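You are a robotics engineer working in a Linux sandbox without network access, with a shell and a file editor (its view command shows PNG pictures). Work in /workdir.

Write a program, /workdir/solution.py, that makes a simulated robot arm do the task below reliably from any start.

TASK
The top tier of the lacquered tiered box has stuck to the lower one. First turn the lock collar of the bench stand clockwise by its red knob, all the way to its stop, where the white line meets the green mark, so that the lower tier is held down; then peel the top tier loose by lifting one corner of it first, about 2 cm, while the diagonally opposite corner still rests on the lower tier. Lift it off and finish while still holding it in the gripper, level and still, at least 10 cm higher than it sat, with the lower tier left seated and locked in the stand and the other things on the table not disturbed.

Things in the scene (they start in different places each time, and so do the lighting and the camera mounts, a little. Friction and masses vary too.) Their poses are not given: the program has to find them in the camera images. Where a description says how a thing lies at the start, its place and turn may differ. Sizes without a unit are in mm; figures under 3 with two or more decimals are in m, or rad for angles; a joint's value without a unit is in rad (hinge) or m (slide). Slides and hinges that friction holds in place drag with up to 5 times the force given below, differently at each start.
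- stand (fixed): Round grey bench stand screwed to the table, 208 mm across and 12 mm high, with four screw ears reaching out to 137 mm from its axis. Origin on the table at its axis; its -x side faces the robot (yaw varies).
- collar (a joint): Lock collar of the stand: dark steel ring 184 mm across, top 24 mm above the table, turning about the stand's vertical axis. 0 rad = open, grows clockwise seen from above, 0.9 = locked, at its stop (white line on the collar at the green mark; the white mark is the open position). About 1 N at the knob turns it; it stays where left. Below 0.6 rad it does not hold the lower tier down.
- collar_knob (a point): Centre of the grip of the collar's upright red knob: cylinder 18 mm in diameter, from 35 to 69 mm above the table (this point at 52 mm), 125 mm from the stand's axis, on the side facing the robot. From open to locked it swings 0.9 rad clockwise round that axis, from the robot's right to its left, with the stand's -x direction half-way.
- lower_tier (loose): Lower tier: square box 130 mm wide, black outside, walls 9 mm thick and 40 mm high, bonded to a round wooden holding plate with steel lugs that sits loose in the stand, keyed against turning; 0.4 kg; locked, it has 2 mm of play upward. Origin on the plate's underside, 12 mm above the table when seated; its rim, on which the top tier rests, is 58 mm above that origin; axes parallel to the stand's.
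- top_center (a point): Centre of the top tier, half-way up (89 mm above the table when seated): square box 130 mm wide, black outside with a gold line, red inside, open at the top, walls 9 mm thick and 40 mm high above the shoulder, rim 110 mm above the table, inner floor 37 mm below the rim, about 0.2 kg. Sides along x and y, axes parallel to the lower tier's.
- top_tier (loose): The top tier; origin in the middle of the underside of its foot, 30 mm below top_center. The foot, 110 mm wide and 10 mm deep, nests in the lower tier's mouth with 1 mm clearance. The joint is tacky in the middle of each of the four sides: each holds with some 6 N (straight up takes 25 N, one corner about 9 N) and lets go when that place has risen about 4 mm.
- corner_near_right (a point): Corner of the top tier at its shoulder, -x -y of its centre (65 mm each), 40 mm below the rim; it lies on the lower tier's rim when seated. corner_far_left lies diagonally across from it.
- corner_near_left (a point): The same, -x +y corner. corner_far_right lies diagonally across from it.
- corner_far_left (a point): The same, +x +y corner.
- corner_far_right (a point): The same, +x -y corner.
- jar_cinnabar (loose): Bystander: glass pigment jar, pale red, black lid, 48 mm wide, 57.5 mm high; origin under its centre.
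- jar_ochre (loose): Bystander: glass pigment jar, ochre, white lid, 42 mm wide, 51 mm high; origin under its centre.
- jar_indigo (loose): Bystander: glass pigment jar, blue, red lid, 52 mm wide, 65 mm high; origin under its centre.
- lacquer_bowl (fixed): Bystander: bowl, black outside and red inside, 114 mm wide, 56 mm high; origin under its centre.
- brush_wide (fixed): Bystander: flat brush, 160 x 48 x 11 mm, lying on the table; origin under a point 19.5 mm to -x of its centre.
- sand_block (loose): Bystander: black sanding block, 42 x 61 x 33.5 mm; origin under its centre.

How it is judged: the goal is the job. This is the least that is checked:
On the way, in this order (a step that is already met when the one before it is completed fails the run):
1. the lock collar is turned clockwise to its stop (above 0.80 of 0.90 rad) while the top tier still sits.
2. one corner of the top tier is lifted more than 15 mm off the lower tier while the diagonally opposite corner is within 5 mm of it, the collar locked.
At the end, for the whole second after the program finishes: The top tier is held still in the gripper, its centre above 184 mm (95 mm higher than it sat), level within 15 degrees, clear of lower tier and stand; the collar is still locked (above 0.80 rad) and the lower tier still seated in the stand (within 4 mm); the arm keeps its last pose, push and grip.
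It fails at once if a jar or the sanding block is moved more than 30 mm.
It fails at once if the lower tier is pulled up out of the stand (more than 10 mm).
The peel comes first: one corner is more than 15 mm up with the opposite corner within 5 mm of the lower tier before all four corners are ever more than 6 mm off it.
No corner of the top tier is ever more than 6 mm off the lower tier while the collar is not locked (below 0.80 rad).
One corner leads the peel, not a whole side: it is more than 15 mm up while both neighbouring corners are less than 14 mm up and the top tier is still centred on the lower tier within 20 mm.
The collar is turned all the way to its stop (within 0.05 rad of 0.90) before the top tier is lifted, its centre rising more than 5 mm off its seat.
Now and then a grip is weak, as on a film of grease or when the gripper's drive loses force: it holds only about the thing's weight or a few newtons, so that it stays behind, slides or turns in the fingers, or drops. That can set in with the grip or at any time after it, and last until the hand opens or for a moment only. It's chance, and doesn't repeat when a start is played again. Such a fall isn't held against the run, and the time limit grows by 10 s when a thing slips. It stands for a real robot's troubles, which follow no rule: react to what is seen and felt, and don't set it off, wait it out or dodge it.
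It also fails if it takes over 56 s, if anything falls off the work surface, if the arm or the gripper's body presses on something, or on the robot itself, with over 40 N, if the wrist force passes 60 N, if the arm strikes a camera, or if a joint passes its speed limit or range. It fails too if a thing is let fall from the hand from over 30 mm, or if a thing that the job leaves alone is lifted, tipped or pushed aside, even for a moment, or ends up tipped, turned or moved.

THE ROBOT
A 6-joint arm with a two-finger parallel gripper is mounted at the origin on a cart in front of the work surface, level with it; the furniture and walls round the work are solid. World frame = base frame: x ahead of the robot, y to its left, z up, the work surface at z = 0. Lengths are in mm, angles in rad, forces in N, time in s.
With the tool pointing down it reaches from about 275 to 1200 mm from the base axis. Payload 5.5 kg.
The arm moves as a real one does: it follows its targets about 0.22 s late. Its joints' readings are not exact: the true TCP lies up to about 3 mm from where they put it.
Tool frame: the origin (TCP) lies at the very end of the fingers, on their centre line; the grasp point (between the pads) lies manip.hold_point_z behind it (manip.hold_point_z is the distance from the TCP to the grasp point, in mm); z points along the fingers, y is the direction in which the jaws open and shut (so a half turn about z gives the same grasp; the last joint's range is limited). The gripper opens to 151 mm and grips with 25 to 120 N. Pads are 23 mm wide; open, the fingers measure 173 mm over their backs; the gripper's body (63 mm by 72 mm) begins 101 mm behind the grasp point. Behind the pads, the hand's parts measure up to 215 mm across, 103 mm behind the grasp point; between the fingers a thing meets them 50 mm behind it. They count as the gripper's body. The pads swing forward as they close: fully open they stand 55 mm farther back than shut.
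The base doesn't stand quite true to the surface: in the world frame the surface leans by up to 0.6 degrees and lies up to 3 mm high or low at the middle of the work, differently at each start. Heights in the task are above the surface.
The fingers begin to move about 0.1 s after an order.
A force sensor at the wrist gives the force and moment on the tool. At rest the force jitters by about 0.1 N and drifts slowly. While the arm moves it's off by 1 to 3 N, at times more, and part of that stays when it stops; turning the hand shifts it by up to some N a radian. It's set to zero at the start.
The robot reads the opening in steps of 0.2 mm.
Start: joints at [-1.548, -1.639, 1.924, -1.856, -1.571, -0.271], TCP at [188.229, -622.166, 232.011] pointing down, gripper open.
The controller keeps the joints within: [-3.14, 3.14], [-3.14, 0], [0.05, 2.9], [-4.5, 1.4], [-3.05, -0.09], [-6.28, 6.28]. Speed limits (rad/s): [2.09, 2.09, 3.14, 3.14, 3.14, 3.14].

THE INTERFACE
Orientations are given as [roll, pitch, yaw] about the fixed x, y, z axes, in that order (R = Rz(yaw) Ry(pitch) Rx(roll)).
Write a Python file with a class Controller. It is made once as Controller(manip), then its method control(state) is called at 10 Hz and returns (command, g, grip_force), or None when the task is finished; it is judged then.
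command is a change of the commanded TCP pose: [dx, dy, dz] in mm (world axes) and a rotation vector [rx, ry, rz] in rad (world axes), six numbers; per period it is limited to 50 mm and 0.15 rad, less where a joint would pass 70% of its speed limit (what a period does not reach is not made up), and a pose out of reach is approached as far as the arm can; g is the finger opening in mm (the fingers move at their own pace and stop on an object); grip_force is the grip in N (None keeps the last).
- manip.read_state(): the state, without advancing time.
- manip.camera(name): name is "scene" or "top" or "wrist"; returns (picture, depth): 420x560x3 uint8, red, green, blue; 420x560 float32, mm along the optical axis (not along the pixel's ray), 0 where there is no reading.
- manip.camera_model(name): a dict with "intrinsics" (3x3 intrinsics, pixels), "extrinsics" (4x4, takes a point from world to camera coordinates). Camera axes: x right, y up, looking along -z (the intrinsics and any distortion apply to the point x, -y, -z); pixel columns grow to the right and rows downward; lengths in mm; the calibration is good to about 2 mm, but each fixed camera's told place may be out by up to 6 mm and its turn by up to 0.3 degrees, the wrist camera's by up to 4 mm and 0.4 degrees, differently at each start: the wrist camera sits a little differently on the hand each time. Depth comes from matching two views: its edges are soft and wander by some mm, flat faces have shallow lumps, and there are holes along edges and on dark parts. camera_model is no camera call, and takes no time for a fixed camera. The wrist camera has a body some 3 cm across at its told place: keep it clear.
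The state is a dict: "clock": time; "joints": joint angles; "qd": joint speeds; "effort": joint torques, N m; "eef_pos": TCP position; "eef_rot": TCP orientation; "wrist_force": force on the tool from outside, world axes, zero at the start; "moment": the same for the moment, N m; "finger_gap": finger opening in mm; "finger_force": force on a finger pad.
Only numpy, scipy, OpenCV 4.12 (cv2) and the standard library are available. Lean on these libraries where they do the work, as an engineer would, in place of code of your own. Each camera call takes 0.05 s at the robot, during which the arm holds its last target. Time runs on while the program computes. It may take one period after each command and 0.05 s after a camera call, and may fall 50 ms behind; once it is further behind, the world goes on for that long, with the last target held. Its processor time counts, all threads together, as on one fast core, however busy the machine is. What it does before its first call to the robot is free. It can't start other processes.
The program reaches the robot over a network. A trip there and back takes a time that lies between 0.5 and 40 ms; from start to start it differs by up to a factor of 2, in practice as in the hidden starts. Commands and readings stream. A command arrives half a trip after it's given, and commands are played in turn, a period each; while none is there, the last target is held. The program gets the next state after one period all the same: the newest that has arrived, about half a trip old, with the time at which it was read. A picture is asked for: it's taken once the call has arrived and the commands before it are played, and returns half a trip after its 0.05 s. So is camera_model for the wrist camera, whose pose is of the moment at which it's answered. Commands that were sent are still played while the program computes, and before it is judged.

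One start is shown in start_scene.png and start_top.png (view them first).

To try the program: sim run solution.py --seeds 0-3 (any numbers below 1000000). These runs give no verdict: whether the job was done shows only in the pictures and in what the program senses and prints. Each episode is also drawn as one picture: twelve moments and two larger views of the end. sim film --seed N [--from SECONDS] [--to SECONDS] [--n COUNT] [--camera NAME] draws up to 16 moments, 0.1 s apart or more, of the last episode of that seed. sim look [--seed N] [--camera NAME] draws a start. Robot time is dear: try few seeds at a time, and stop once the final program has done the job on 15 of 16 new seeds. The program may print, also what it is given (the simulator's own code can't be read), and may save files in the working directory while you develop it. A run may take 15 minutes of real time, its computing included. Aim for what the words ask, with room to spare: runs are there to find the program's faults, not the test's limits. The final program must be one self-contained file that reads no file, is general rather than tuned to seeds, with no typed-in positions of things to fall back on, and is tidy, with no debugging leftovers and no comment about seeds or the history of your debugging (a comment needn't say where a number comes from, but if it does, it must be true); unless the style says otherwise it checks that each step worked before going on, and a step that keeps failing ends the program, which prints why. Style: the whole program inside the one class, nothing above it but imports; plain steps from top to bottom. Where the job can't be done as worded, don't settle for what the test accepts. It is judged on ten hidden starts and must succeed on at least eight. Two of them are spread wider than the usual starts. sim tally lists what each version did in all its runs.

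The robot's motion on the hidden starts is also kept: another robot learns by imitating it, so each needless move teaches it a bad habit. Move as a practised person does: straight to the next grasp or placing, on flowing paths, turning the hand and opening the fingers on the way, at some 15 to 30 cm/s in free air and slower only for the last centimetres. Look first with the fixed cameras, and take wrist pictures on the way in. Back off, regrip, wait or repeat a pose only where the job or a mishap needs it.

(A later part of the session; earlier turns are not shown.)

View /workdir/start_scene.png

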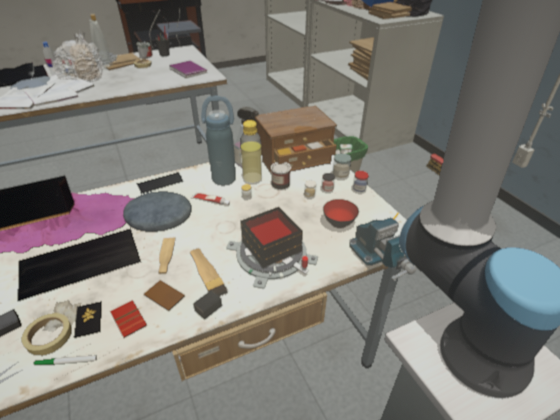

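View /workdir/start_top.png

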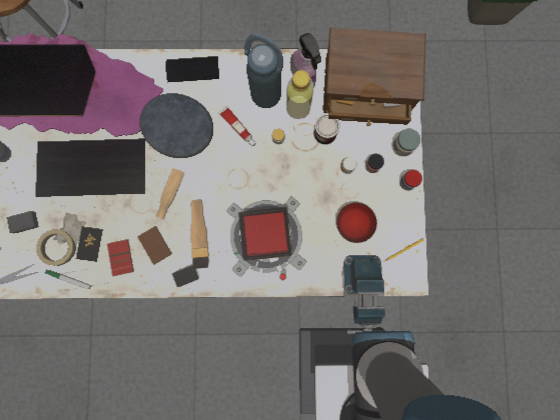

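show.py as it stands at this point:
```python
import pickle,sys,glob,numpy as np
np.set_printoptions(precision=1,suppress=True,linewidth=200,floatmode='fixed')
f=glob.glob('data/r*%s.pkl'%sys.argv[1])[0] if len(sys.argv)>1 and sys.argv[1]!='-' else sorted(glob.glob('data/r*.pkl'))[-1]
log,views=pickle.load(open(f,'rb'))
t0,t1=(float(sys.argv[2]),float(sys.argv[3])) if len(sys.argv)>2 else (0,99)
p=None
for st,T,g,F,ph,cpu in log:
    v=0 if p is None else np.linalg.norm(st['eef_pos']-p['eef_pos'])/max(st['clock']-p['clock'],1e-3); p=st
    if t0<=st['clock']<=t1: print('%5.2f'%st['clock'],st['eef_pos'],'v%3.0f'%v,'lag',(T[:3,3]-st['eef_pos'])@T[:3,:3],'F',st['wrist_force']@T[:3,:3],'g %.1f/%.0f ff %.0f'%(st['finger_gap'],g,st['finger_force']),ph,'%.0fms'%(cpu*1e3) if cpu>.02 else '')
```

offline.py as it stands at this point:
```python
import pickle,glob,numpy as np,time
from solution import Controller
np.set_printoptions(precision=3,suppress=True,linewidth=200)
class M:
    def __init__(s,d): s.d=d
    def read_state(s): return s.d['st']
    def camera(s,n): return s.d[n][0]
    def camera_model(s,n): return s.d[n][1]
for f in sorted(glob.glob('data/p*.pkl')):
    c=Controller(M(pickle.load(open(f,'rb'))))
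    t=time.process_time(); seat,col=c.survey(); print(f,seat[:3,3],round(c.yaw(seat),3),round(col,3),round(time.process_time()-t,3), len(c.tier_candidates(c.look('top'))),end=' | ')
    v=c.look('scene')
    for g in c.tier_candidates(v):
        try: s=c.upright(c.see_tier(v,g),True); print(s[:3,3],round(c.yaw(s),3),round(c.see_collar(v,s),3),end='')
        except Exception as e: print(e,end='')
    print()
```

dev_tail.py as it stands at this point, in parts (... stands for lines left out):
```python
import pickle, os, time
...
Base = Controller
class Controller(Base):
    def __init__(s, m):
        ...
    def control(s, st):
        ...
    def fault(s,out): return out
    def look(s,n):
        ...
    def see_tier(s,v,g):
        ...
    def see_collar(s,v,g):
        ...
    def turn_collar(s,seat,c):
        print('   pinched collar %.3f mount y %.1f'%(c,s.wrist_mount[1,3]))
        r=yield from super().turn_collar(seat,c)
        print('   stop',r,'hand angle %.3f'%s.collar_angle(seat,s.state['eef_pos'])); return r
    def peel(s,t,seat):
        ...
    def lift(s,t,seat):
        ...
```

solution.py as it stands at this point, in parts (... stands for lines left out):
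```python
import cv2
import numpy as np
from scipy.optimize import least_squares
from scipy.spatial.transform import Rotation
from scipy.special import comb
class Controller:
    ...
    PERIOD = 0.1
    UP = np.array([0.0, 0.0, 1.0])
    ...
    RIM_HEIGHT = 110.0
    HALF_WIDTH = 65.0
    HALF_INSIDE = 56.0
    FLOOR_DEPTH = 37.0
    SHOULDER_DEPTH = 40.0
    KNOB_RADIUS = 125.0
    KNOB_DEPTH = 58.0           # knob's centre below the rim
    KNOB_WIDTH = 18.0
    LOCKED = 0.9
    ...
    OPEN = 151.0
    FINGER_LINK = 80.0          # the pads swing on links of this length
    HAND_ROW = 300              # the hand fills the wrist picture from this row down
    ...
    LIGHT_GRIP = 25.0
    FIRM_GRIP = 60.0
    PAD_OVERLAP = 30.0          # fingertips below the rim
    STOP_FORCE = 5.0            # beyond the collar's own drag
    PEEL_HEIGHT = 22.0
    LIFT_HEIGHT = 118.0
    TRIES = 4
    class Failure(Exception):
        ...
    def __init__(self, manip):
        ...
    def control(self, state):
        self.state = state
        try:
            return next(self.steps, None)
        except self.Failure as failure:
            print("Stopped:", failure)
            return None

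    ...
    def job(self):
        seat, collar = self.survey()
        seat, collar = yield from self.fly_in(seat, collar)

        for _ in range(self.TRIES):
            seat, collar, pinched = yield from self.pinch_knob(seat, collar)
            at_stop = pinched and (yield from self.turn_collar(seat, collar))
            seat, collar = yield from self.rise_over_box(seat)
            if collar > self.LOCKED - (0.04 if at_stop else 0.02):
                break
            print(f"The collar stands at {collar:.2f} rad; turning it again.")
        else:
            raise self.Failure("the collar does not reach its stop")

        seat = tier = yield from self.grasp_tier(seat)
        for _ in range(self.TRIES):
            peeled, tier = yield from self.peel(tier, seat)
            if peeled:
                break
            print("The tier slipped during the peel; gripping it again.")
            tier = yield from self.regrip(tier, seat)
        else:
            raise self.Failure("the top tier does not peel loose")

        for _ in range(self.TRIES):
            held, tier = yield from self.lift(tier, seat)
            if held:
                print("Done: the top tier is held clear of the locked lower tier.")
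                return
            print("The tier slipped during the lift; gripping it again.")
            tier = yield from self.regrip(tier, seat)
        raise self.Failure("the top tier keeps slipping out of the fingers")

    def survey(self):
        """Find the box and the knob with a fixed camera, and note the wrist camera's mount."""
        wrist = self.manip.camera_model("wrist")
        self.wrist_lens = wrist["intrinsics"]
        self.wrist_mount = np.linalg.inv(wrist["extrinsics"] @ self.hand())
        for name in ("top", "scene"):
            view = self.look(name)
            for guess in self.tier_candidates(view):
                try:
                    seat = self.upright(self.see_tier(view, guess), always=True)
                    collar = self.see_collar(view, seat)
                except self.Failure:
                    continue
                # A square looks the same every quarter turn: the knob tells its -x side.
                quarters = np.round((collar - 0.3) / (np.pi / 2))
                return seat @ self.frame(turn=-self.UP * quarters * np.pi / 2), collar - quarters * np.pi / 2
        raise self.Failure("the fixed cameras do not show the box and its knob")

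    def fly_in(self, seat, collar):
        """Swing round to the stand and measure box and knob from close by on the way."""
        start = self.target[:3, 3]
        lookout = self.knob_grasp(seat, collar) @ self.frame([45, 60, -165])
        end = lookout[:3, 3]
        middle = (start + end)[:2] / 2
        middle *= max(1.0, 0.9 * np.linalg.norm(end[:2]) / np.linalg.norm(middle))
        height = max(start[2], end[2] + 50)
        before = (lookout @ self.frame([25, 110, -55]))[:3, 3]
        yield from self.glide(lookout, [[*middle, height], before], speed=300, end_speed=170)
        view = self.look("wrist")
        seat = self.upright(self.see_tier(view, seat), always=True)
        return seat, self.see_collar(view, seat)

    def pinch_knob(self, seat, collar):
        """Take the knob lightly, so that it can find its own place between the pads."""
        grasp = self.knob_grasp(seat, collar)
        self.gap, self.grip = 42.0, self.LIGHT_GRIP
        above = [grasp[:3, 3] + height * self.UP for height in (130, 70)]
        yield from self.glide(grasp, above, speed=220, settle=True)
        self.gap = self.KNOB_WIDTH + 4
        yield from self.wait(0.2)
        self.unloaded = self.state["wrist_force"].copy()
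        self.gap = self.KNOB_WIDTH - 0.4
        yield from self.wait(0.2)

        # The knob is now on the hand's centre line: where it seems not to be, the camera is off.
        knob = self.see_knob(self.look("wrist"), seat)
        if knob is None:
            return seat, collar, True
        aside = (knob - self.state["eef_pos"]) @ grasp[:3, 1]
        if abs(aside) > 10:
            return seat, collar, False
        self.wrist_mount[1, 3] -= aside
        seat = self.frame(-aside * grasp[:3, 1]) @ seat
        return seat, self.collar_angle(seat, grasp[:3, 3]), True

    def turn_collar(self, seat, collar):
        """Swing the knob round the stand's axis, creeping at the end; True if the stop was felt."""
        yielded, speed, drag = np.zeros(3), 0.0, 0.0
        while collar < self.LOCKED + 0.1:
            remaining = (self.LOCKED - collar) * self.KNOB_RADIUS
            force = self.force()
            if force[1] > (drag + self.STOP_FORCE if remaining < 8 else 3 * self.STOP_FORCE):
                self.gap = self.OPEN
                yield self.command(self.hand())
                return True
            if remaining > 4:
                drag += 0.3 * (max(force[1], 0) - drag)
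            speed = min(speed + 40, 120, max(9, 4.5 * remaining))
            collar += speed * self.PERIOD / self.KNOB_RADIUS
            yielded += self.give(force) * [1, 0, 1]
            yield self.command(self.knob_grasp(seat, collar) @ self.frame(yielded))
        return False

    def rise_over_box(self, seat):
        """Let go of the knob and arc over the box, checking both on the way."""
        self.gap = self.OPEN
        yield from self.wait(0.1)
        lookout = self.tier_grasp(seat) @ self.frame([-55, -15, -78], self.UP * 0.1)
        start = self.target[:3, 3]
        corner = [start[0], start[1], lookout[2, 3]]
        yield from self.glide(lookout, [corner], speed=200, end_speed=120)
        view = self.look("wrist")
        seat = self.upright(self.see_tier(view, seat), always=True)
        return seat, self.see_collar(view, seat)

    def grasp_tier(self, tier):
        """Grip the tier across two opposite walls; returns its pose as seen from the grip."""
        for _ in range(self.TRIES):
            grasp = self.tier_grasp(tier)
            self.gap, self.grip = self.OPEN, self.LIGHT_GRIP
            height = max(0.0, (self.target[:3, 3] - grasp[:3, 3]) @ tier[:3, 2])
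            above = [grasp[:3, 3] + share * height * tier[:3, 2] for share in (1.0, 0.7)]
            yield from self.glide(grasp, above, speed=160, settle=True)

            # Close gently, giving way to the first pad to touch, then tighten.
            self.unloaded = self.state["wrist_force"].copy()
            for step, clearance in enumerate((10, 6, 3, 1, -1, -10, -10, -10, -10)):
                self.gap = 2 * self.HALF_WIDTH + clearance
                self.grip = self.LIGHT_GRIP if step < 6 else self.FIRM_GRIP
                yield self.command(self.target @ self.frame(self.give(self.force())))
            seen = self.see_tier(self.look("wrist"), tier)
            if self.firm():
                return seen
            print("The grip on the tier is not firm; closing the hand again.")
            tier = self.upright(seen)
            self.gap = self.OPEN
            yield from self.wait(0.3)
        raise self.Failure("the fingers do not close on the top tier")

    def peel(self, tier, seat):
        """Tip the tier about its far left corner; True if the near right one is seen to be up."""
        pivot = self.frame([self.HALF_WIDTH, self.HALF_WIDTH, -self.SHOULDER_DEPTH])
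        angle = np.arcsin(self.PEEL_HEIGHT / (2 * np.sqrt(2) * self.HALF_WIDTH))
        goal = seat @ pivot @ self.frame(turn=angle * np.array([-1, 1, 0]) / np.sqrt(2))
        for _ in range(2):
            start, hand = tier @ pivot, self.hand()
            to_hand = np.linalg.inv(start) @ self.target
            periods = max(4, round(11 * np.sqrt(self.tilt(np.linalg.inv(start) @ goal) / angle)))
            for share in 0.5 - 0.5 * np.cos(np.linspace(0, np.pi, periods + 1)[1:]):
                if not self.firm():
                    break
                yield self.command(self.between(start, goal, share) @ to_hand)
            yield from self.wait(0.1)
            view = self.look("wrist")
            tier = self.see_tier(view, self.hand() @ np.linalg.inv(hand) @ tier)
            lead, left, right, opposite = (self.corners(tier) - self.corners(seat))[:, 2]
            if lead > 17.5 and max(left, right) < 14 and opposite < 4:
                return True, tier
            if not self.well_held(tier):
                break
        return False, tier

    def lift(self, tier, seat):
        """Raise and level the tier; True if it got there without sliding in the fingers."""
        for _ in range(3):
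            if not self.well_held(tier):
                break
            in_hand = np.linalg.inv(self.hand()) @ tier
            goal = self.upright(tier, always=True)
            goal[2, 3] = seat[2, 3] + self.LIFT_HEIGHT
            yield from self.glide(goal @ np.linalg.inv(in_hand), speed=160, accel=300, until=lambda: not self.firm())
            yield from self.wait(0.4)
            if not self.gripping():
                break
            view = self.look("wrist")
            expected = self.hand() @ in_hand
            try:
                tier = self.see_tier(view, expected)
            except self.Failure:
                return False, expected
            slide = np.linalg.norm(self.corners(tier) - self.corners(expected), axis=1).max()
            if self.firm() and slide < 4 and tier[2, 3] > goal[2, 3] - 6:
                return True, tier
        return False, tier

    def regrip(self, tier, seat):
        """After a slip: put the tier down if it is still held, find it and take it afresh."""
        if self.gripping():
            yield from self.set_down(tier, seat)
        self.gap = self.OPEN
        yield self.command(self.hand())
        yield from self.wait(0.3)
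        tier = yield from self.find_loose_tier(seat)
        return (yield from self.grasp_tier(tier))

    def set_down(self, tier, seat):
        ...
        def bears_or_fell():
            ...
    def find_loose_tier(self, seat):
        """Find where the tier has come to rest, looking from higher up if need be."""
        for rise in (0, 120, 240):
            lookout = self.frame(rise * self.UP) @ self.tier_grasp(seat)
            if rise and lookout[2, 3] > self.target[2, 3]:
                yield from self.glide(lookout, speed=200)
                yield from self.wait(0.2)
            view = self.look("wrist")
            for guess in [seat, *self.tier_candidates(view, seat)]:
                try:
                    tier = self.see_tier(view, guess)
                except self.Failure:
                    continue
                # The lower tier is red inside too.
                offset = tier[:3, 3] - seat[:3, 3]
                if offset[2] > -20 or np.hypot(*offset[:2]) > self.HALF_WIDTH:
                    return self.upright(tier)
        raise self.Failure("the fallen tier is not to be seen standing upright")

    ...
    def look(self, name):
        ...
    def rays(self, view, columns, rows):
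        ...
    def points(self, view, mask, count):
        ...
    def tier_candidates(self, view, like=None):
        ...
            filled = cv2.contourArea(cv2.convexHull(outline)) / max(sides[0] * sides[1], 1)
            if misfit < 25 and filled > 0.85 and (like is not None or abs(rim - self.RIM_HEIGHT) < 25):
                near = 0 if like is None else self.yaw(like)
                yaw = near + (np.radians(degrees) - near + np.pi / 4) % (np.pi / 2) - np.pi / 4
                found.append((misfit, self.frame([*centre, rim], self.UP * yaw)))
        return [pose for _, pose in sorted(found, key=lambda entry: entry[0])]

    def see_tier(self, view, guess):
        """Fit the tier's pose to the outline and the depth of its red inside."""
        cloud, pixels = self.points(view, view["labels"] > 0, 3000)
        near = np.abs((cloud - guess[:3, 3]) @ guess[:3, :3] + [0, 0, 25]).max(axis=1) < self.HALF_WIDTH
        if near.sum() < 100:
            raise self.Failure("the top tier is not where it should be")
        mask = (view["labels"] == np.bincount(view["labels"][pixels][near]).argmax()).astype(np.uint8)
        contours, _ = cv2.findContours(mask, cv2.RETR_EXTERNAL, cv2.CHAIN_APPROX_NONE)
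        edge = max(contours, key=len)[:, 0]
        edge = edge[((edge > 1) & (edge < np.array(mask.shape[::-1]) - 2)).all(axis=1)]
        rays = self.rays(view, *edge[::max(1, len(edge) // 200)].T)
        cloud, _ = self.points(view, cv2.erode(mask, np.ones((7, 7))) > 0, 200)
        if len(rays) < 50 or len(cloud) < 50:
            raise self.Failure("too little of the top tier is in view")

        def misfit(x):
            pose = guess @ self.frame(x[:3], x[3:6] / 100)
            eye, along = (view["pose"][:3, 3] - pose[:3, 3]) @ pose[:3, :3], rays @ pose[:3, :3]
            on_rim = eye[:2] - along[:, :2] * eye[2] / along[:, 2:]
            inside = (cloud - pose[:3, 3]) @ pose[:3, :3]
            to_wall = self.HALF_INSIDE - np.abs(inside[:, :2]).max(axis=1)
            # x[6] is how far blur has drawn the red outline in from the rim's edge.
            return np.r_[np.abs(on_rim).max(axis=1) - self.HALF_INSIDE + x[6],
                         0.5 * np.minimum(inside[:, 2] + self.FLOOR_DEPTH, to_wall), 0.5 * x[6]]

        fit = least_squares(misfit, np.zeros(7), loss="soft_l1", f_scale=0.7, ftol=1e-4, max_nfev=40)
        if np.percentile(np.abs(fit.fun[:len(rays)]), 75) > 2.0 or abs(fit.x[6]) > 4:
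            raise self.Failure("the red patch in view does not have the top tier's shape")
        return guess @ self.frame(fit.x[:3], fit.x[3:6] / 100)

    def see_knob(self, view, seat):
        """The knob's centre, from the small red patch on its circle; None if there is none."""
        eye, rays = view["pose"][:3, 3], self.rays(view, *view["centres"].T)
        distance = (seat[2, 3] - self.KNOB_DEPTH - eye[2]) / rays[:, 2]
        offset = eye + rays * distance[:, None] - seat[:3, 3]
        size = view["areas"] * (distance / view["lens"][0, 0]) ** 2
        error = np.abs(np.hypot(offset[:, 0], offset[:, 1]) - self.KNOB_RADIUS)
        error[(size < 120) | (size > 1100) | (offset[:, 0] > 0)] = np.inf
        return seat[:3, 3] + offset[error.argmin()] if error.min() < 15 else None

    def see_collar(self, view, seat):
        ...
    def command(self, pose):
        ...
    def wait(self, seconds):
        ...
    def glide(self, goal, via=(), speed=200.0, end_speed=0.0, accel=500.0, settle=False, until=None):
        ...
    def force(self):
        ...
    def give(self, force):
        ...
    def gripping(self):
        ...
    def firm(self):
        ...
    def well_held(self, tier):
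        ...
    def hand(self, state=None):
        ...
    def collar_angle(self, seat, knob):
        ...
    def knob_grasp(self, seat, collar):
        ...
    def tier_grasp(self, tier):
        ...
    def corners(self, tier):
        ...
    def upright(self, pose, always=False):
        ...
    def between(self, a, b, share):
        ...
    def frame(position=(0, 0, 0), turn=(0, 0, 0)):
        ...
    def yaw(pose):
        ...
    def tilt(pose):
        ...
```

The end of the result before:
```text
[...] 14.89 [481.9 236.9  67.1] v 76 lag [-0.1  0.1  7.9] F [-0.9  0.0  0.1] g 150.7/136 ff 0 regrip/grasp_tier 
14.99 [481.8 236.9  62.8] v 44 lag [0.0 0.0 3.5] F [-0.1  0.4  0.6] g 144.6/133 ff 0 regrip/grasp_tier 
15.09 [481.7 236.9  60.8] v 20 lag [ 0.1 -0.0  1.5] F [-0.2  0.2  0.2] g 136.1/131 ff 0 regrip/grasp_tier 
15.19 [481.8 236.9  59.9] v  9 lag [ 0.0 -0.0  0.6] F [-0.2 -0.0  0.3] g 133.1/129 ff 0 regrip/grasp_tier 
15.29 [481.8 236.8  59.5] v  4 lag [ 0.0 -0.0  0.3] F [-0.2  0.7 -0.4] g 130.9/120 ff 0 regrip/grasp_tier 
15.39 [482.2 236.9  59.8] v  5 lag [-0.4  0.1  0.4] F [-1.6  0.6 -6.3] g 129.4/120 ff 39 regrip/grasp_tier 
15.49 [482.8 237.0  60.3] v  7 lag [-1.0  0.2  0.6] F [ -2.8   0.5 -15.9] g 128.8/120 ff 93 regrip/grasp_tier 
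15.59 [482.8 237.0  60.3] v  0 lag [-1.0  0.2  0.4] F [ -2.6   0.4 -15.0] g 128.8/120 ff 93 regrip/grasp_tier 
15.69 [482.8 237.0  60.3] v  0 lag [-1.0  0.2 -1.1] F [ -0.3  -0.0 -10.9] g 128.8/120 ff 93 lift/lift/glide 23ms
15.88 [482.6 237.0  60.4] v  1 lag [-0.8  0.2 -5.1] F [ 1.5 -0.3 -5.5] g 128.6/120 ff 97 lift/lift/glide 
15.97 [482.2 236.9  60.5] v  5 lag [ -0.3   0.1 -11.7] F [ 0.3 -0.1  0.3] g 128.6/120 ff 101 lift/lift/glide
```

```bash
cd /workdir; cat > e3.py <<'E'
exec(open('ed.py').read())
rep('''            at_stop = pinched and (yield from self.turn_collar(seat, collar))
''','''            if pinched:
                yield from self.turn_collar(seat, collar)
''')
rep('(0.04 if at_stop else 0.02)','0.03')
rep('creeping at the end; True if the stop was felt.','creeping at the end until the stop is felt.')
rep('''                yield self.command(self.hand())
                return True
''','''                yield self.command(self.hand())
                return
''')
rep('''self.frame(yielded))
        return False
''','''self.frame(yielded))
''')
rep('''                try:
                    seat = self.upright(self.see_tier(view, guess), always=True)
                    collar = self.see_collar(view, seat)
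                except self.Failure:
                    continue
''','''                seat, collar = self.see_stand(view, guess)
                if collar is None:
                    continue
''')
old='''        view = self.look("wrist")
        seat = self.upright(self.see_tier(view, seat), always=True)
        return seat, self.see_collar(view, seat)
'''
assert s.count(old)==2
s=s.replace(old,'        return (yield from self.inspect(seat))\n')
rep('''    def pinch_knob(''','''    def inspect(self, guess):
        """The seated tier's pose and the collar's angle, from the wrist camera."""
        for _ in range(self.TRIES):
            seat, collar = self.see_stand(self.look("wrist"), guess)
            if collar is not None:
                return seat, collar
            yield from self.wait(0.3)
        raise self.Failure("the wrist camera does not show the box and its knob")

    def pinch_knob(''')
rep('''            if self.firm():
                return seen
            print("The grip on the tier is not firm; closing the hand again.")
            tier = self.upright(seen)
''','''            if seen is not None:
                if self.firm():
                    return seen
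                tier = self.upright(seen)
            print("The tier is not firmly in the hand; closing it again.")
''')
rep('''            start, hand = tier @ pivot, self.hand()
''','''            start, in_hand = tier @ pivot, np.linalg.inv(self.hand()) @ tier
''')
rep('''            view = self.look("wrist")
            tier = self.see_tier(view, self.hand() @ np.linalg.inv(hand) @ tier)
''','''            tier, slide = self.see_held_tier(in_hand)
            if slide == np.inf:
                break
''')
rep('''            if not self.gripping():
                break
            view = self.look("wrist")
            expected = self.hand() @ in_hand
            try:
                tier = self.see_tier(view, expected)
            except self.Failure:
                return False, expected
            slide = np.linalg.norm(self.corners(tier) - self.corners(expected), axis=1).max()
            if self.firm() and slide < 4 and''','''            tier, slide = self.see_held_tier(in_hand)
            if self.firm() and slide < 1.2 and''')
rep('''                try:
                    tier = self.see_tier(view, guess)
                except self.Failure:
                    continue
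''','''                tier = self.see_tier(view, guess)
                if tier is None or self.tilt(tier) > 0.6:
                    continue
''')
rep('> 25:\n','> 18:\n')
rep('''outline and the depth of its red inside."""''','''outline and the depth of its red inside; None if it does not fit."""''')
rep('raise self.Failure("the top tier is not where it should be")','return None')
rep('raise self.Failure("too little of the top tier is in view")','return None')
rep('''        if np.percentile(np.abs(fit.fun[:len(rays)]), 75) > 2.0 or abs(fit.x[6]) > 4:
            raise self.Failure("the red patch in view does not have the top tier's shape")
''','''        pixel = np.linalg.norm(view["pose"][:3, 3] - guess[:3, 3]) / view["lens"][0, 0]
        if np.percentile(np.abs(fit.fun[:len(rays)]), 75) > 1.5 + pixel or abs(fit.x[6]) > 3 + pixel:
            return None
''')
fn('see_collar','''
    def see_stand(self, view, guess):
        """The seated tier's pose and the collar's angle; None for what is not seen."""
        tier = self.see_tier(view, guess)
        if tier is None:
            return None, None
        seat = self.upright(tier, always=True)
        knob = self.see_knob(view, seat)
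        return seat, None if knob is None else self.collar_angle(seat, knob)

    def see_held_tier(self, in_hand):
        """The held tier's pose, and how far it has slid in the hand (infinite if it is not seen)."""
        view = self.look("wrist")
        expected = self.hand() @ in_hand
        tier = self.see_tier(view, expected)
        if tier is None:
            return expected, np.inf
        return tier, np.linalg.norm(self.corners(tier) - self.corners(expected), axis=1).max()
''')
open('solution.py','w').write(s)
E
python3 e3.py
cat > offline.py <<'E'
import pickle,glob,numpy as np,time
from solution import Controller
np.set_printoptions(precision=0,suppress=True,linewidth=200)
class M:
    def __init__(s,d,f): s.d=d; s.f=f
    def read_state(s): return s.d['st']
    def camera(s,n): im,dp=s.d[n][0]; return np.clip(s.f(im.astype(float)),0,255).astype(np.uint8),dp
    def camera_model(s,n): return s.d[n][1]
F={'id':lambda x:x,'dark':lambda x:x*.45,'bright':lambda x:x*1.5,'haze':lambda x:x*.9+40,'warm':lambda x:x*[1.12,1,.85],'cold':lambda x:x*[.87,1,1.13]}
for k,fn in F.items():
  for cam in('top','scene'):
    o=[]
    for f in sorted(glob.glob('data/p*.pkl')):
        c=Controller(M(pickle.load(open(f,'rb')),fn)); v=c.look(cam); r='  --  '
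        for g in c.tier_candidates(v):
            s,col=c.see_stand(v,g)
            if col is not None: r='%d,%d,%.2f'%(s[0,3],s[1,3],col); break
            r=' cand ' if s is None else 'noknob'
        o.append(r)
    print(k,cam,*o,sep=' | ')
E
python3 offline.py
```

```text
id | top | 511,296,0.25 | 523,267,0.17 | 488,255,0.11 | 589,266,0.22 | 587,174,0.27 | 627,229,0.20 | 496,311,0.03 | 573,327,0.10
id | scene | 500,294,0.25 | 510,275,0.14 | 486,264,0.08 | 595,260,0.15 | 587,179,0.19 |   --   | 501,321,-0.08 |  cand 
dark | top | 511,296,0.25 | 523,267,0.18 | 488,255,0.12 | 589,266,0.21 | 586,174,0.27 | 626,229,0.20 | 495,311,0.03 | 573,327,0.09
dark | scene |  cand  | 510,275,0.14 | 486,265,0.07 | 595,260,0.16 |  cand  | 629,235,0.13 |  cand  |   --  
bright | top | 511,297,0.25 | 523,267,0.18 | 488,255,0.11 | 589,265,0.22 | 587,174,0.27 | 627,229,0.20 | 496,311,0.03 | 573,327,0.10
bright | scene | 500,294,0.25 | 510,275,0.14 | 486,264,0.08 | 595,260,0.16 | 588,179,0.20 |   --   | 501,321,-0.07 | 561,332,0.01
haze | top | 511,296,0.25 | 523,266,0.18 | 488,255,0.12 | 589,266,0.21 | 587,174,0.26 | 626,229,0.20 | 495,311,0.04 | 572,327,0.10
haze | scene |   --   | 510,275,0.14 | 486,265,0.07 | 595,260,0.16 |  cand  | 629,235,0.11 |   --   |   --  
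warm | top | 511,297,0.25 | 523,267,0.18 | 488,255,0.12 | 589,265,0.22 | 587,174,0.26 | 626,229,0.21 | 496,311,0.03 | 573,327,0.11
warm | scene | 502,294,0.24 | 510,275,0.14 | 486,265,0.08 | 595,260,0.16 | 588,178,0.22 |   --   | 502,320,-0.07 | 562,332,0.02
cold | top | 511,297,0.25 | 523,267,0.18 | 488,255,0.12 | 589,266,0.21 | 587,174,0.26 | 627,229,0.20 | 494,311,0.03 | 573,327,0.10
cold | scene |   --   | 510,275,0.14 | 486,265,0.08 | 595,260,0.17 |  cand  |   --   |   --   |   --
```

```bash
cd /workdir; sed -i 's/(size < 120)/(size < 70)/; s/for name in ("top", "scene"):/for name in ("top", "scene", "top"):/' solution.py
python3 - <<'E'
s=open('dev_tail.py').read()
a=s.index('    def see_tier'); b=s.index('    def turn_collar')
s=s[:a]+'''    def see_stand(s,v,g):
        t,c=super().see_stand(v,g)
        print('%.1f stand'%s.state['clock'],None if t is None else (t[:3,3].round(1).tolist(),round(s.yaw(t),3)),c and round(c,3)); return t,c
    def see_held_tier(s,i):
        t,d=super().see_held_tier(i); print('%.1f slide %.1f ff %.0f'%(s.state['clock'],d,s.state['finger_force'])); return t,d
'''+s[b:]
s=s.replace("print('   stop',r,","print('   stop','Fy %.0f'%s.force()[1],").replace("        print('   pinched collar %.3f mount y %.1f'%(c,s.wrist_mount[1,3]))\n","")
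open('dev_tail.py','w').write(s)
E
(cat solution.py dev_tail.py; cat <<'E'
Dev=Controller
class Controller(Dev):
    first=True
    def turn_collar(s,seat,c):
        for i,o in enumerate(super().turn_collar(seat,c)):
            yield o
            if s.first and i==5:
                s.first=False; yield from s.wait(.4); return
E
) > fk.py; sim run fk.py --seeds 13-13; python3 show.py - 7 10.5 | cut -c1-140; cat solution.py
```

```text
seed 13: ran (17.72 s)
  peaks (forces smoothed over 0.04 s; joint_speed as a share of its limit): {'wrist_N': 30.09, 'joint_speed': 0.36}
  printed:
    0.1 stand ([536.0, 304.2, 112.3], np.float64(-0.191)) 0.099
    3.7 stand ([536.9, 300.8, 111.0], np.float64(-0.198)) 0.114
    7.4 stand ([533.8, 304.1, 111.1], np.float64(-0.201)) 0.562
    The collar stands at 0.56 rad; turning it again.
       stop Fy 25 hand angle 0.907
    11.4 stand ([533.8, 304.8, 110.9], np.float64(-0.201)) 0.895
    14.6 slide 0.6 ff 107
       peel True [20.23  9.81  9.76 -0.67]
    16.4 slide 0.8 ff 107
       lift True 117.7 tilt 0.007
    Done: the top tier is held clear of the locked lower tier.
    LOG 1799217904_1593
seed 13 drawn, picture: /workdir/pics/film_27_13.png
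1 run
 7.06 [423.6 341.8  74.4] v129 lag [ 33.3  -3.5 -45.1] F [ 0.4  1.0 -0.1] g 108.1/151 ff 0 rise_over_box/glide 
 7.16 [430.3 340.6  88.4] v156 lag [ 42.9  -4.2 -36.1] F [-1.0 -0.4 -0.5] g 123.8/151 ff 0 rise_over_box/glide 
 7.26 [440.3 338.8 101.9] v168 lag [ 46.0  -4.4 -23.7] F [-1.0 -0.1 -1.0] g 138.4/151 ff 0 rise_over_box/glide 
 7.36 [453.1 336.4 112.6] v168 lag [ 29.3  -2.5 -21.7] F [ 0.1  0.8 -1.4] g 149.2/42 ff 0 pinch_knob/glide 
 7.53 [474.6 332.0 122.5] v138 lag [-12.2   2.0 -16.7] F [ 1.4  0.2 -0.8] g 150.7/42 ff 0 pinch_knob/glide 
 7.63 [479.4 330.7 126.4] v 64 lag [-38.3   4.9  -9.0] F [1.8 0.3 0.3] g 143.6/42 ff 0 pinch_knob/glide 
 7.73 [475.9 331.4 131.7] v 64 lag [-50.3   6.4  10.9] F [ 2.3 -0.5 -0.4] g 130.8/42 ff 0 pinch_knob/glide 
 7.83 [464.0 333.7 134.6] v125 lag [-45.9   6.0  34.3] F [ 1.1 -0.5 -1.3] g 114.2/42 ff 0 pinch_knob/glide 
 7.93 [448.9 336.8 131.6] v158 lag [-33.3   4.7  51.9] F [ 0.4 -0.0 -2.0] g 94.8/42 ff 0 pinch_knob/glide 
 8.03 [435.3 339.4 121.0] v174 lag [-20.3   3.2  57.6] F [-0.4  0.3 -1.2] g 76.6/42 ff 0 pinch_knob/glide 
 8.13 [425.9 341.1 105.0] v186 lag [-11.0   1.9  52.5] F [-0.3 -0.0 -0.1] g 60.5/42 ff 0 pinch_knob/glide 
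 8.23 [420.4 342.0  87.4] v184 lag [-5.4  1.1 40.9] F [-0.4 -0.0  0.6] g 44.5/42 ff 0 pinch_knob/glide 
 8.33 [417.5 342.4  71.8] v159 lag [-2.5  0.6 27.8] F [-0.3 -0.4  1.0] g 42.0/42 ff 0 pinch_knob/glide 
 8.43 [416.0 342.6  59.9] v120 lag [-1.1  0.2 15.8] F [ 0.4 -0.6  0.4] g 42.0/22 ff 0 pinch_knob/wait 
 8.53 [415.3 342.6  52.0] v 79 lag [-0.4  0.0  8.0] F [0.2 0.0 0.7] g 42.0/22 ff 0 pinch_knob/wait 
 8.63 [415.0 342.6  47.6] v 45 lag [-0.1 -0.1  3.5] F [ 0.6 -0.0  0.2] g 31.7/18 ff 0 pinch_knob/wait 
 8.73 [414.9 342.6  45.5] v 20 lag [-0.0 -0.1  1.5] F [ 0.5  0.1 -0.1] g 22.1/18 ff 0 pinch_knob/wait 
 8.83 [414.9 342.7  44.8] v  8 lag [-0.1 -4.0  0.6] F [-2.9  2.6 -8.3] g 17.9/18 ff 4 turn_collar 
 9.01 [415.1 342.8  44.5] v  2 lag [ -0.7 -11.8   0.2] F [-2.3  2.9 -8.6] g 17.7/18 ff 5 turn_collar 
 9.11 [415.4 343.8  44.5] v 11 lag [ -2.3 -22.6  -0.0] F [-2.3  4.0 -8.9] g 17.7/18 ff 5 turn_collar 
 9.21 [416.6 347.2  44.5] v 35 lag [ -3.2 -27.2  -0.1] F [-2.7  4.0 -8.2] g 17.7/18 ff 5 turn_collar 
 9.31 [419.0 353.4  44.4] v 67 lag [ -2.8 -25.1  -0.3] F [-4.9  4.1 -6.1] g 17.7/18 ff 4 turn_collar 
 9.41 [422.5 361.0  44.5] v 83 lag [ -1.8 -19.4  -0.3] F [-5.9  2.6 -4.4] g 17.7/18 ff 4 turn_collar 
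 9.51 [426.0 367.6  44.5] v 75 lag [ -1.0 -13.3  -0.3] F [-3.6  2.6 -2.1] g 17.7/18 ff 4 turn_collar 
 9.61 [428.8 372.3  44.5] v 55 lag [-0.5 -8.7 -0.2] F [-2.2  2.1 -1.7] g 17.7/18 ff 4 turn_collar 
 9.71 [430.8 375.4  44.5] v 37 lag [-0.2 -6.0 -0.2] F [-0.3  1.9 -0.3] g 17.7/18 ff 4 turn_collar 
 9.81 [432.1 377.4  44.5] v 23 lag [-0.1 -4.6 -0.2] F [0.1 2.3 0.3] g 17.7/18 ff 4 turn_collar 
 9.91 [433.0 378.6  44.5] v 16 lag [-0.1 -3.9 -0.2] F [1.0 2.0 1.1] g 17.7/18 ff 4 turn_collar 
10.01 [433.7 379.6  44.5] v 12 lag [-0.0 -3.6 -0.2] F [0.8 2.0 1.2] g 17.7/18 ff 4 turn_collar 
10.11 [434.2 380.3  44.5] v  9 lag [-0.0 -3.7 -0.3] F [ 1.3  7.6 -3.6] g 17.7/18 ff 5 turn_collar 
10.21 [434.5 380.6  44.4] v  4 lag [0.0 0.0 0.0] F [  1.0  16.2 -11.8] g 17.7/151 ff 8 turn_collar 
10.31 [434.7 380.8  44.3] v  4 lag [-0.0  0.4 -0.1] F [  0.4  24.7 -19.7] g 17.9/151 ff 12 rise_over_box/wait 
10.41 [435.4 381.7  44.6] v 11 lag [-0.0  1.4 -0.6] F [ 0.3 -0.3 -0.4] g 28.0/151 ff 0 rise_over_box/glide 
import cv2
import numpy as np
from scipy.optimize import least_squares
from scipy.spatial.transform import Rotation
from scipy.special import comb


class Controller:
    """Locks the stand's collar, peels the top tier off by one corner and holds it up.

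    Units are mm, rad, N and s. Poses are 4x4 matrices. The tier's frame lies in the
    middle of its rim, z up, with -x towards the knob's side of the stand.
    """

    PERIOD = 0.1
    UP = np.array([0.0, 0.0, 1.0])

    # The box and the stand.
    RIM_HEIGHT = 110.0
    HALF_WIDTH = 65.0
    HALF_INSIDE = 56.0
    FLOOR_DEPTH = 37.0
    SHOULDER_DEPTH = 40.0
    KNOB_RADIUS = 125.0
    KNOB_DEPTH = 58.0           # knob's centre below the rim
    KNOB_WIDTH = 18.0
    LOCKED = 0.9

    # The hand.
    OPEN = 151.0
    FINGER_LINK = 80.0          # the pads swing on links of this length
    HAND_ROW = 300              # the hand fills the wrist picture from this row down

    # The job.
    LIGHT_GRIP = 25.0
    FIRM_GRIP = 60.0
    PAD_OVERLAP = 30.0          # fingertips below the rim
    STOP_FORCE = 5.0            # beyond the collar's own drag
    PEEL_HEIGHT = 22.0
    LIFT_HEIGHT = 118.0
    TRIES = 4

    class Failure(Exception):
        """A step that cannot be completed."""

    def __init__(self, manip):
        self.manip = manip
        self.state = manip.read_state()
        self.target = self.hand()
        self.velocity = np.zeros(3)
        self.unloaded = np.zeros(3)
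        self.gap, self.grip = self.OPEN, self.LIGHT_GRIP
        self.steps = self.job()

    def control(self, state):
        self.state = state
        try:
            return next(self.steps, None)
        except self.Failure as failure:
            print("Stopped:", failure)
            return None

    # ------------------------------------------------------------------ the job

    def job(self):
        seat, collar = self.survey()
        seat, collar = yield from self.fly_in(seat, collar)

        for _ in range(self.TRIES):
            seat, collar, pinched = yield from self.pinch_knob(seat, collar)
            if pinched:
                yield from self.turn_collar(seat, collar)
            seat, collar = yield from self.rise_over_box(seat)
            if collar > self.LOCKED - 0.03:
                break
            print(f"The collar stands at {collar:.2f} rad; turning it again.")
        else:
            raise self.Failure("the collar does not reach its stop")

        seat = tier = yield from self.grasp_tier(seat)
        for _ in range(self.TRIES):
            peeled, tier = yield from self.peel(tier, seat)
            if peeled:
                break
            print("The tier slipped during the peel; gripping it again.")
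            tier = yield from self.regrip(tier, seat)
        else:
            raise self.Failure("the top tier does not peel loose")

        for _ in range(self.TRIES):
            held, tier = yield from self.lift(tier, seat)
            if held:
                print("Done: the top tier is held clear of the locked lower tier.")
                return
            print("The tier slipped during the lift; gripping it again.")
            tier = yield from self.regrip(tier, seat)
        raise self.Failure("the top tier keeps slipping out of the fingers")

    def survey(self):
        """Find the box and the knob with a fixed camera, and note the wrist camera's mount."""
        wrist = self.manip.camera_model("wrist")
        self.wrist_lens = wrist["intrinsics"]
        self.wrist_mount = np.linalg.inv(wrist["extrinsics"] @ self.hand())
        for name in ("top", "scene", "top"):
            view = self.look(name)
            for guess in self.tier_candidates(view):
                seat, collar = self.see_stand(view, guess)
                if collar is None:
                    continue
                # A square looks the same every quarter turn: the knob tells its -x side.
                quarters = np.round((collar - 0.3) / (np.pi / 2))
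                return seat @ self.frame(turn=-self.UP * quarters * np.pi / 2), collar - quarters * np.pi / 2
        raise self.Failure("the fixed cameras do not show the box and its knob")

    def fly_in(self, seat, collar):
        """Swing round to the stand and measure box and knob from close by on the way."""
        start = self.target[:3, 3]
        lookout = self.knob_grasp(seat, collar) @ self.frame([45, 60, -165])
        end = lookout[:3, 3]
        middle = (start + end)[:2] / 2
        middle *= max(1.0, 0.9 * np.linalg.norm(end[:2]) / np.linalg.norm(middle))
        height = max(start[2], end[2] + 50)
        before = (lookout @ self.frame([25, 110, -55]))[:3, 3]
        yield from self.glide(lookout, [[*middle, height], before], speed=300, end_speed=170)
        return (yield from self.inspect(seat))

    def inspect(self, guess):
        """The seated tier's pose and the collar's angle, from the wrist camera."""
        for _ in range(self.TRIES):
            seat, collar = self.see_stand(self.look("wrist"), guess)
            if collar is not None:
                return seat, collar
            yield from self.wait(0.3)
        raise self.Failure("the wrist camera does not show the box and its knob")

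    def pinch_knob(self, seat, collar):
        """Take the knob lightly, so that it can find its own place between the pads."""
        grasp = self.knob_grasp(seat, collar)
        self.gap, self.grip = 42.0, self.LIGHT_GRIP
        above = [grasp[:3, 3] + height * self.UP for height in (130, 70)]
        yield from self.glide(grasp, above, speed=220, settle=True)
        self.gap = self.KNOB_WIDTH + 4
        yield from self.wait(0.2)
        self.unloaded = self.state["wrist_force"].copy()
        self.gap = self.KNOB_WIDTH - 0.4
        yield from self.wait(0.2)

        # The knob is now on the hand's centre line: where it seems not to be, the camera is off.
        knob = self.see_knob(self.look("wrist"), seat)
        if knob is None:
            return seat, collar, True
        aside = (knob - self.state["eef_pos"]) @ grasp[:3, 1]
        if abs(aside) > 10:
            return seat, collar, False
        self.wrist_mount[1, 3] -= aside
        seat = self.frame(-aside * grasp[:3, 1]) @ seat
        return seat, self.collar_angle(seat, grasp[:3, 3]), True

    def turn_collar(self, seat, collar):
        """Swing the knob round the stand's axis, creeping at the end until the stop is felt."""
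        yielded, speed, drag = np.zeros(3), 0.0, 0.0
        while collar < self.LOCKED + 0.1:
            remaining = (self.LOCKED - collar) * self.KNOB_RADIUS
            force = self.force()
            if force[1] > (drag + self.STOP_FORCE if remaining < 8 else 3 * self.STOP_FORCE):
                self.gap = self.OPEN
                yield self.command(self.hand())
                return
            if remaining > 4:
                drag += 0.3 * (max(force[1], 0) - drag)
            speed = min(speed + 40, 120, max(9, 4.5 * remaining))
            collar += speed * self.PERIOD / self.KNOB_RADIUS
            yielded += self.give(force) * [1, 0, 1]
            yield self.command(self.knob_grasp(seat, collar) @ self.frame(yielded))

    def rise_over_box(self, seat):
        """Let go of the knob and arc over the box, checking both on the way."""
        self.gap = self.OPEN
        yield from self.wait(0.1)
        lookout = self.tier_grasp(seat) @ self.frame([-55, -15, -78], self.UP * 0.1)
        start = self.target[:3, 3]
        corner = [start[0], start[1], lookout[2, 3]]
        yield from self.glide(lookout, [corner], speed=200, end_speed=120)
        return (yield from self.inspect(seat))

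    def grasp_tier(self, tier):
        """Grip the tier across two opposite walls; returns its pose as seen from the grip."""
        for _ in range(self.TRIES):
            grasp = self.tier_grasp(tier)
            self.gap, self.grip = self.OPEN, self.LIGHT_GRIP
            height = max(0.0, (self.target[:3, 3] - grasp[:3, 3]) @ tier[:3, 2])
            above = [grasp[:3, 3] + share * height * tier[:3, 2] for share in (1.0, 0.7)]
            yield from self.glide(grasp, above, speed=160, settle=True)

            # Close gently, giving way to the first pad to touch, then tighten.
            self.unloaded = self.state["wrist_force"].copy()
            for step, clearance in enumerate((10, 6, 3, 1, -1, -10, -10, -10, -10)):
                self.gap = 2 * self.HALF_WIDTH + clearance
                self.grip = self.LIGHT_GRIP if step < 6 else self.FIRM_GRIP
                yield self.command(self.target @ self.frame(self.give(self.force())))
            seen = self.see_tier(self.look("wrist"), tier)
            if seen is not None:
                if self.firm():
                    return seen
                tier = self.upright(seen)
            print("The tier is not firmly in the hand; closing it again.")
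            self.gap = self.OPEN
            yield from self.wait(0.3)
        raise self.Failure("the fingers do not close on the top tier")

    def peel(self, tier, seat):
        """Tip the tier about its far left corner; True if the near right one is seen to be up."""
        pivot = self.frame([self.HALF_WIDTH, self.HALF_WIDTH, -self.SHOULDER_DEPTH])
        angle = np.arcsin(self.PEEL_HEIGHT / (2 * np.sqrt(2) * self.HALF_WIDTH))
        goal = seat @ pivot @ self.frame(turn=angle * np.array([-1, 1, 0]) / np.sqrt(2))
        for _ in range(2):
            start, in_hand = tier @ pivot, np.linalg.inv(self.hand()) @ tier
            to_hand = np.linalg.inv(start) @ self.target
            periods = max(4, round(11 * np.sqrt(self.tilt(np.linalg.inv(start) @ goal) / angle)))
            for share in 0.5 - 0.5 * np.cos(np.linspace(0, np.pi, periods + 1)[1:]):
                if not self.firm():
                    break
                yield self.command(self.between(start, goal, share) @ to_hand)
            yield from self.wait(0.1)
            tier, slide = self.see_held_tier(in_hand)
            if slide == np.inf:
                break
            lead, left, right, opposite = (self.corners(tier) - self.corners(seat))[:, 2]
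            if lead > 17.5 and max(left, right) < 14 and opposite < 4:
                return True, tier
            if not self.well_held(tier):
                break
        return False, tier

    def lift(self, tier, seat):
        """Raise and level the tier; True if it got there without sliding in the fingers."""
        for _ in range(3):
            if not self.well_held(tier):
                break
            in_hand = np.linalg.inv(self.hand()) @ tier
            goal = self.upright(tier, always=True)
            goal[2, 3] = seat[2, 3] + self.LIFT_HEIGHT
            yield from self.glide(goal @ np.linalg.inv(in_hand), speed=160, accel=300, until=lambda: not self.firm())
            yield from self.wait(0.4)
            tier, slide = self.see_held_tier(in_hand)
            if self.firm() and slide < 1.2 and tier[2, 3] > goal[2, 3] - 6:
                return True, tier
        return False, tier

    def regrip(self, tier, seat):
        """After a slip: put the tier down if it is still held, find it and take it afresh."""
        if self.gripping():
            yield from self.set_down(tier, seat)
        self.gap = self.OPEN
        yield self.command(self.hand())
        yield from self.wait(0.3)
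        tier = yield from self.find_loose_tier(seat)
        return (yield from self.grasp_tier(tier))

    def set_down(self, tier, seat):
        """Lower the slipping tier onto its seat, stopping when it bears."""
        def bears_or_fell():
            return self.force()[2] < -6 or not self.gripping()

        goal = self.frame(self.UP) @ seat @ np.linalg.inv(tier) @ self.hand()
        self.unloaded = self.state["wrist_force"].copy()
        if tier[2, 3] - seat[2, 3] > 18:
            yield from self.glide(self.frame(13 * self.UP) @ goal, speed=150, accel=300, settle=True, until=bears_or_fell)
        yield from self.glide(goal, speed=9, until=bears_or_fell)

    def find_loose_tier(self, seat):
        """Find where the tier has come to rest, looking from higher up if need be."""
        for rise in (0, 120, 240):
            lookout = self.frame(rise * self.UP) @ self.tier_grasp(seat)
            if rise and lookout[2, 3] > self.target[2, 3]:
                yield from self.glide(lookout, speed=200)
                yield from self.wait(0.2)
            view = self.look("wrist")
            for guess in [seat, *self.tier_candidates(view, seat)]:
                tier = self.see_tier(view, guess)
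                if tier is None or self.tilt(tier) > 0.6:
                    continue
                # The lower tier is red inside too.
                offset = tier[:3, 3] - seat[:3, 3]
                if offset[2] > -20 or np.hypot(*offset[:2]) > self.HALF_WIDTH:
                    return self.upright(tier)
        raise self.Failure("the fallen tier is not to be seen standing upright")

    # ------------------------------------------------------------------ seeing

    def look(self, name):
        """Take a picture: its red patches, its depth, the lens and the camera's pose."""
        before = self.manip.read_state()
        picture, depth = self.manip.camera(name)
        self.state = self.manip.read_state()
        if name == "wrist":
            # The arm may be moving, and the picture is 0.05 s older than the last state.
            share = np.clip(1 - 0.05 / max(self.state["clock"] - before["clock"], 0.05), 0, 1)
            lens, pose = self.wrist_lens, self.between(self.hand(before), self.hand(), share) @ self.wrist_mount
            picture, depth = picture[:self.HAND_ROW], depth[:self.HAND_ROW]
        else:
            model = self.manip.camera_model(name)
            lens, pose = model["intrinsics"], np.linalg.inv(model["extrinsics"])
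        r, g, b = cv2.split(cv2.GaussianBlur(picture, (3, 3), 0.7).astype(np.float32))
        redness = r - np.maximum(g, b)
        red = (redness > 0.27 * r + 5) & (np.abs(g - b) < 0.6 * redness)
        _, labels, stats, centres = cv2.connectedComponentsWithStats(red.astype(np.uint8))
        return dict(labels=labels, areas=stats[:, cv2.CC_STAT_AREA], centres=centres, depth=depth, lens=lens, pose=pose)

    def rays(self, view, columns, rows):
        """World directions of pixels, of unit length along the optical axis."""
        lens = view["lens"]
        x, y = (columns - lens[0, 2]) / lens[0, 0], (rows - lens[1, 2]) / lens[1, 1]
        return np.column_stack([x, -y, -np.ones_like(x)]) @ view["pose"][:3, :3].T

    def points(self, view, mask, count):
        """About count world points from a mask's depth readings, and their pixels."""
        rows, columns = np.nonzero(mask & (view["depth"] > 0))
        stride = max(1, len(rows) // count)
        rows, columns = rows[::stride], columns[::stride]
        return view["pose"][:3, 3] + self.rays(view, columns, rows) * view["depth"][rows, columns, None], (rows, columns)

    def tier_candidates(self, view, like=None):
        """Rough poses of the red patches that have the size and shape of the tier's inside."""
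        eye, found = view["pose"][:3, 3], []
        for label in np.nonzero(view["areas"][1:] > 300)[0] + 1:
            cloud, (rows, columns) = self.points(view, view["labels"] == label, 1500)
            if len(cloud) < 100:
                continue
            rim = np.percentile(cloud[:, 2], 25) + self.FLOOR_DEPTH
            rays = self.rays(view, columns, rows)
            outline = (eye + rays * (rim - eye[2]) / rays[:, 2:])[:, :2].astype(np.float32)
            centre, sides, degrees = cv2.minAreaRect(outline)
            misfit = np.abs(np.array(sides) - 2 * self.HALF_INSIDE).max()
            filled = cv2.contourArea(cv2.convexHull(outline)) / max(sides[0] * sides[1], 1)
            if misfit < 25 and filled > 0.85 and (like is not None or abs(rim - self.RIM_HEIGHT) < 25):
                near = 0 if like is None else self.yaw(like)
                yaw = near + (np.radians(degrees) - near + np.pi / 4) % (np.pi / 2) - np.pi / 4
                found.append((misfit, self.frame([*centre, rim], self.UP * yaw)))
        return [pose for _, pose in sorted(found, key=lambda entry: entry[0])]

    def see_tier(self, view, guess):
        """Fit the tier's pose to the outline and the depth of its red inside; None if it does not fit."""
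        cloud, pixels = self.points(view, view["labels"] > 0, 3000)
        near = np.abs((cloud - guess[:3, 3]) @ guess[:3, :3] + [0, 0, 25]).max(axis=1) < self.HALF_WIDTH
        if near.sum() < 100:
            return None
        mask = (view["labels"] == np.bincount(view["labels"][pixels][near]).argmax()).astype(np.uint8)
        contours, _ = cv2.findContours(mask, cv2.RETR_EXTERNAL, cv2.CHAIN_APPROX_NONE)
        edge = max(contours, key=len)[:, 0]
        edge = edge[((edge > 1) & (edge < np.array(mask.shape[::-1]) - 2)).all(axis=1)]
        rays = self.rays(view, *edge[::max(1, len(edge) // 200)].T)
        cloud, _ = self.points(view, cv2.erode(mask, np.ones((7, 7))) > 0, 200)
        if len(rays) < 50 or len(cloud) < 50:
            return None

        def misfit(x):
            pose = guess @ self.frame(x[:3], x[3:6] / 100)
            eye, along = (view["pose"][:3, 3] - pose[:3, 3]) @ pose[:3, :3], rays @ pose[:3, :3]
            on_rim = eye[:2] - along[:, :2] * eye[2] / along[:, 2:]
            inside = (cloud - pose[:3, 3]) @ pose[:3, :3]
            to_wall = self.HALF_INSIDE - np.abs(inside[:, :2]).max(axis=1)
            # x[6] is how far blur has drawn the red outline in from the rim's edge.
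            return np.r_[np.abs(on_rim).max(axis=1) - self.HALF_INSIDE + x[6],
                         0.5 * np.minimum(inside[:, 2] + self.FLOOR_DEPTH, to_wall), 0.5 * x[6]]

        fit = least_squares(misfit, np.zeros(7), loss="soft_l1", f_scale=0.7, ftol=1e-4, max_nfev=40)
        pixel = np.linalg.norm(view["pose"][:3, 3] - guess[:3, 3]) / view["lens"][0, 0]
        if np.percentile(np.abs(fit.fun[:len(rays)]), 75) > 1.5 + pixel or abs(fit.x[6]) > 3 + pixel:
            return None
        return guess @ self.frame(fit.x[:3], fit.x[3:6] / 100)

    def see_knob(self, view, seat):
        """The knob's centre, from the small red patch on its circle; None if there is none."""
        eye, rays = view["pose"][:3, 3], self.rays(view, *view["centres"].T)
        distance = (seat[2, 3] - self.KNOB_DEPTH - eye[2]) / rays[:, 2]
        offset = eye + rays * distance[:, None] - seat[:3, 3]
        size = view["areas"] * (distance / view["lens"][0, 0]) ** 2
        error = np.abs(np.hypot(offset[:, 0], offset[:, 1]) - self.KNOB_RADIUS)
        error[(size < 70) | (size > 1100) | (offset[:, 0] > 0)] = np.inf
        return seat[:3, 3] + offset[error.argmin()] if error.min() < 15 else None

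    def see_stand(self, view, guess):
        """The seated tier's pose and the collar's angle; None for what is not seen."""
        tier = self.see_tier(view, guess)
        if tier is None:
            return None, None
        seat = self.upright(tier, always=True)
        knob = self.see_knob(view, seat)
        return seat, None if knob is None else self.collar_angle(seat, knob)

    def see_held_tier(self, in_hand):
        """The held tier's pose, and how far it has slid in the hand (infinite if it is not seen)."""
        view = self.look("wrist")
        expected = self.hand() @ in_hand
        tier = self.see_tier(view, expected)
        if tier is None:
            return expected, np.inf
        return tier, np.linalg.norm(self.corners(tier) - self.corners(expected), axis=1).max()

    # ------------------------------------------------------------------ moving

    def command(self, pose):
        """The command that takes the commanded pose to the given one."""
        step = pose[:3, 3] - self.target[:3, 3]
        turn = Rotation.from_matrix(pose[:3, :3] @ self.target[:3, :3].T).as_rotvec()
        self.target, self.velocity = pose, step / self.PERIOD
        return np.r_[step, turn], float(self.gap), float(self.grip)

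    def wait(self, seconds):
        for _ in range(round(seconds / self.PERIOD)):
            yield self.command(self.target)

    def glide(self, goal, via=(), speed=200.0, end_speed=0.0, accel=500.0, settle=False, until=None):
        """Follow a Bezier curve to the goal, carrying on from the present velocity."""
        start, first_speed = self.target, np.linalg.norm(self.velocity)
        knots = np.array([start[:3, 3], start[:3, 3] + 0.2 * self.velocity, *via, goal[:3, 3]])
        u, k = np.linspace(0, 1, 200)[:, None], np.arange(len(knots))
        path = (comb(k[-1], k) * u ** k * (1 - u) ** (k[-1] - k)) @ knots
        angle = Rotation.from_matrix(goal[:3, :3] @ start[:3, :3].T).magnitude()
        pieces = np.hypot(np.linalg.norm(np.diff(path, axis=0), axis=1), 100 * angle / len(path)) + 1e-6
        along = np.r_[0, np.cumsum(pieces)]
        left = along[-1] - along
        pace = np.sqrt(np.minimum(first_speed ** 2 + 2 * accel * along, end_speed ** 2 + 2 * accel * left))
        pace = np.minimum(pace, np.minimum(speed, 30 + 6 * left) if settle else speed)
        times = np.r_[0, np.cumsum(2 * pieces / (pace[1:] + pace[:-1]))]
        for time in np.linspace(0, times[-1], int(np.ceil(times[-1] / self.PERIOD)) + 1)[1:]:
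            if until is not None and until():
                break
            done = np.interp(time, times, along) / along[-1]
            pose = self.between(start, goal, np.sin(done * np.pi / 2) ** (1 if first_speed > 30 else 1.5))
            pose[:3, 3] = [np.interp(time, times, column) for column in path.T]
            yield self.command(pose)
        if end_speed == 0:
            self.velocity = np.zeros(3)

    def force(self):
        """The force on the tool since it was last noted as unloaded, in tool axes."""
        return (self.state["wrist_force"] - self.unloaded) @ self.target[:3, :3]

    def give(self, force):
        """How far to yield in one period to a force, beyond the sensor's error."""
        return np.clip(0.02 * (force - np.clip(force, -2, 2)), -0.6, 0.6)

    def gripping(self):
        return abs(self.state["finger_gap"] - 2 * self.HALF_WIDTH) < 4

    def firm(self):
        return self.gripping() and self.state["finger_force"] > self.FIRM_GRIP / 2

    def well_held(self, tier):
        """Whether the grip is firm and the pads are still about where they belong on the tier."""
        error = np.linalg.inv(self.tier_grasp(tier)) @ self.hand()
        return self.firm() and abs(error[2, 3]) < 7 and abs(error[0, 3]) < 15 and self.tilt(error) < 0.08

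    # ------------------------------------------------------------------ geometry

    def hand(self, state=None):
        state = state or self.state
        return self.frame(state["eef_pos"], Rotation.from_euler("xyz", state["eef_rot"]).as_rotvec())

    def collar_angle(self, seat, knob):
        x, y, _ = (knob - seat[:3, 3]) @ seat[:3, :3]
        return self.LOCKED / 2 + np.arctan2(y, -x)

    def knob_grasp(self, seat, collar):
        """Hand pointing down on the knob, jaws along its path, camera towards the box."""
        spoke = seat @ self.frame(turn=self.UP * (self.LOCKED / 2 - collar))
        return spoke @ self.frame([-self.KNOB_RADIUS, 0, -self.KNOB_DEPTH - 9], [np.pi, 0, 0])

    def tier_grasp(self, tier):
        """Hand over the tier's middle, lower by as much as the spread pads stand back."""
        back = self.FINGER_LINK - np.sqrt(self.FINGER_LINK ** 2 - self.HALF_WIDTH ** 2)
        return tier @ self.frame([0, 0, -self.PAD_OVERLAP - back], [np.pi, 0, 0])

    def corners(self, tier):
        """Shoulder corners: near right, near left, far right, far left."""
        w, z = self.HALF_WIDTH, -self.SHOULDER_DEPTH
        return np.array([[-w, -w, z], [-w, w, z], [w, -w, z], [w, w, z]]) @ tier[:3, :3].T + tier[:3, 3]

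    def upright(self, pose, always=False):
        """The pose set level, unless it leans by more than the cameras' error."""
        return self.frame(pose[:3, 3], self.UP * self.yaw(pose)) if always or self.tilt(pose) < 0.035 else pose

    def between(self, a, b, share):
        turn = Rotation.from_matrix(a[:3, :3].T @ b[:3, :3]).as_rotvec()
        return a @ self.frame(share * (b[:3, 3] - a[:3, 3]) @ a[:3, :3], share * turn)

    @staticmethod
    def frame(position=(0, 0, 0), turn=(0, 0, 0)):
        pose = np.eye(4)
        pose[:3, :3], pose[:3, 3] = cv2.Rodrigues(np.array(turn, float))[0], position
        return pose

    @staticmethod
    def yaw(pose):
        return np.arctan2(pose[1, 0] - pose[0, 1], pose[0, 0] + pose[1, 1])

    @staticmethod
    def tilt(pose):
        return np.arccos(np.clip(pose[2, 2], -1, 1))
```

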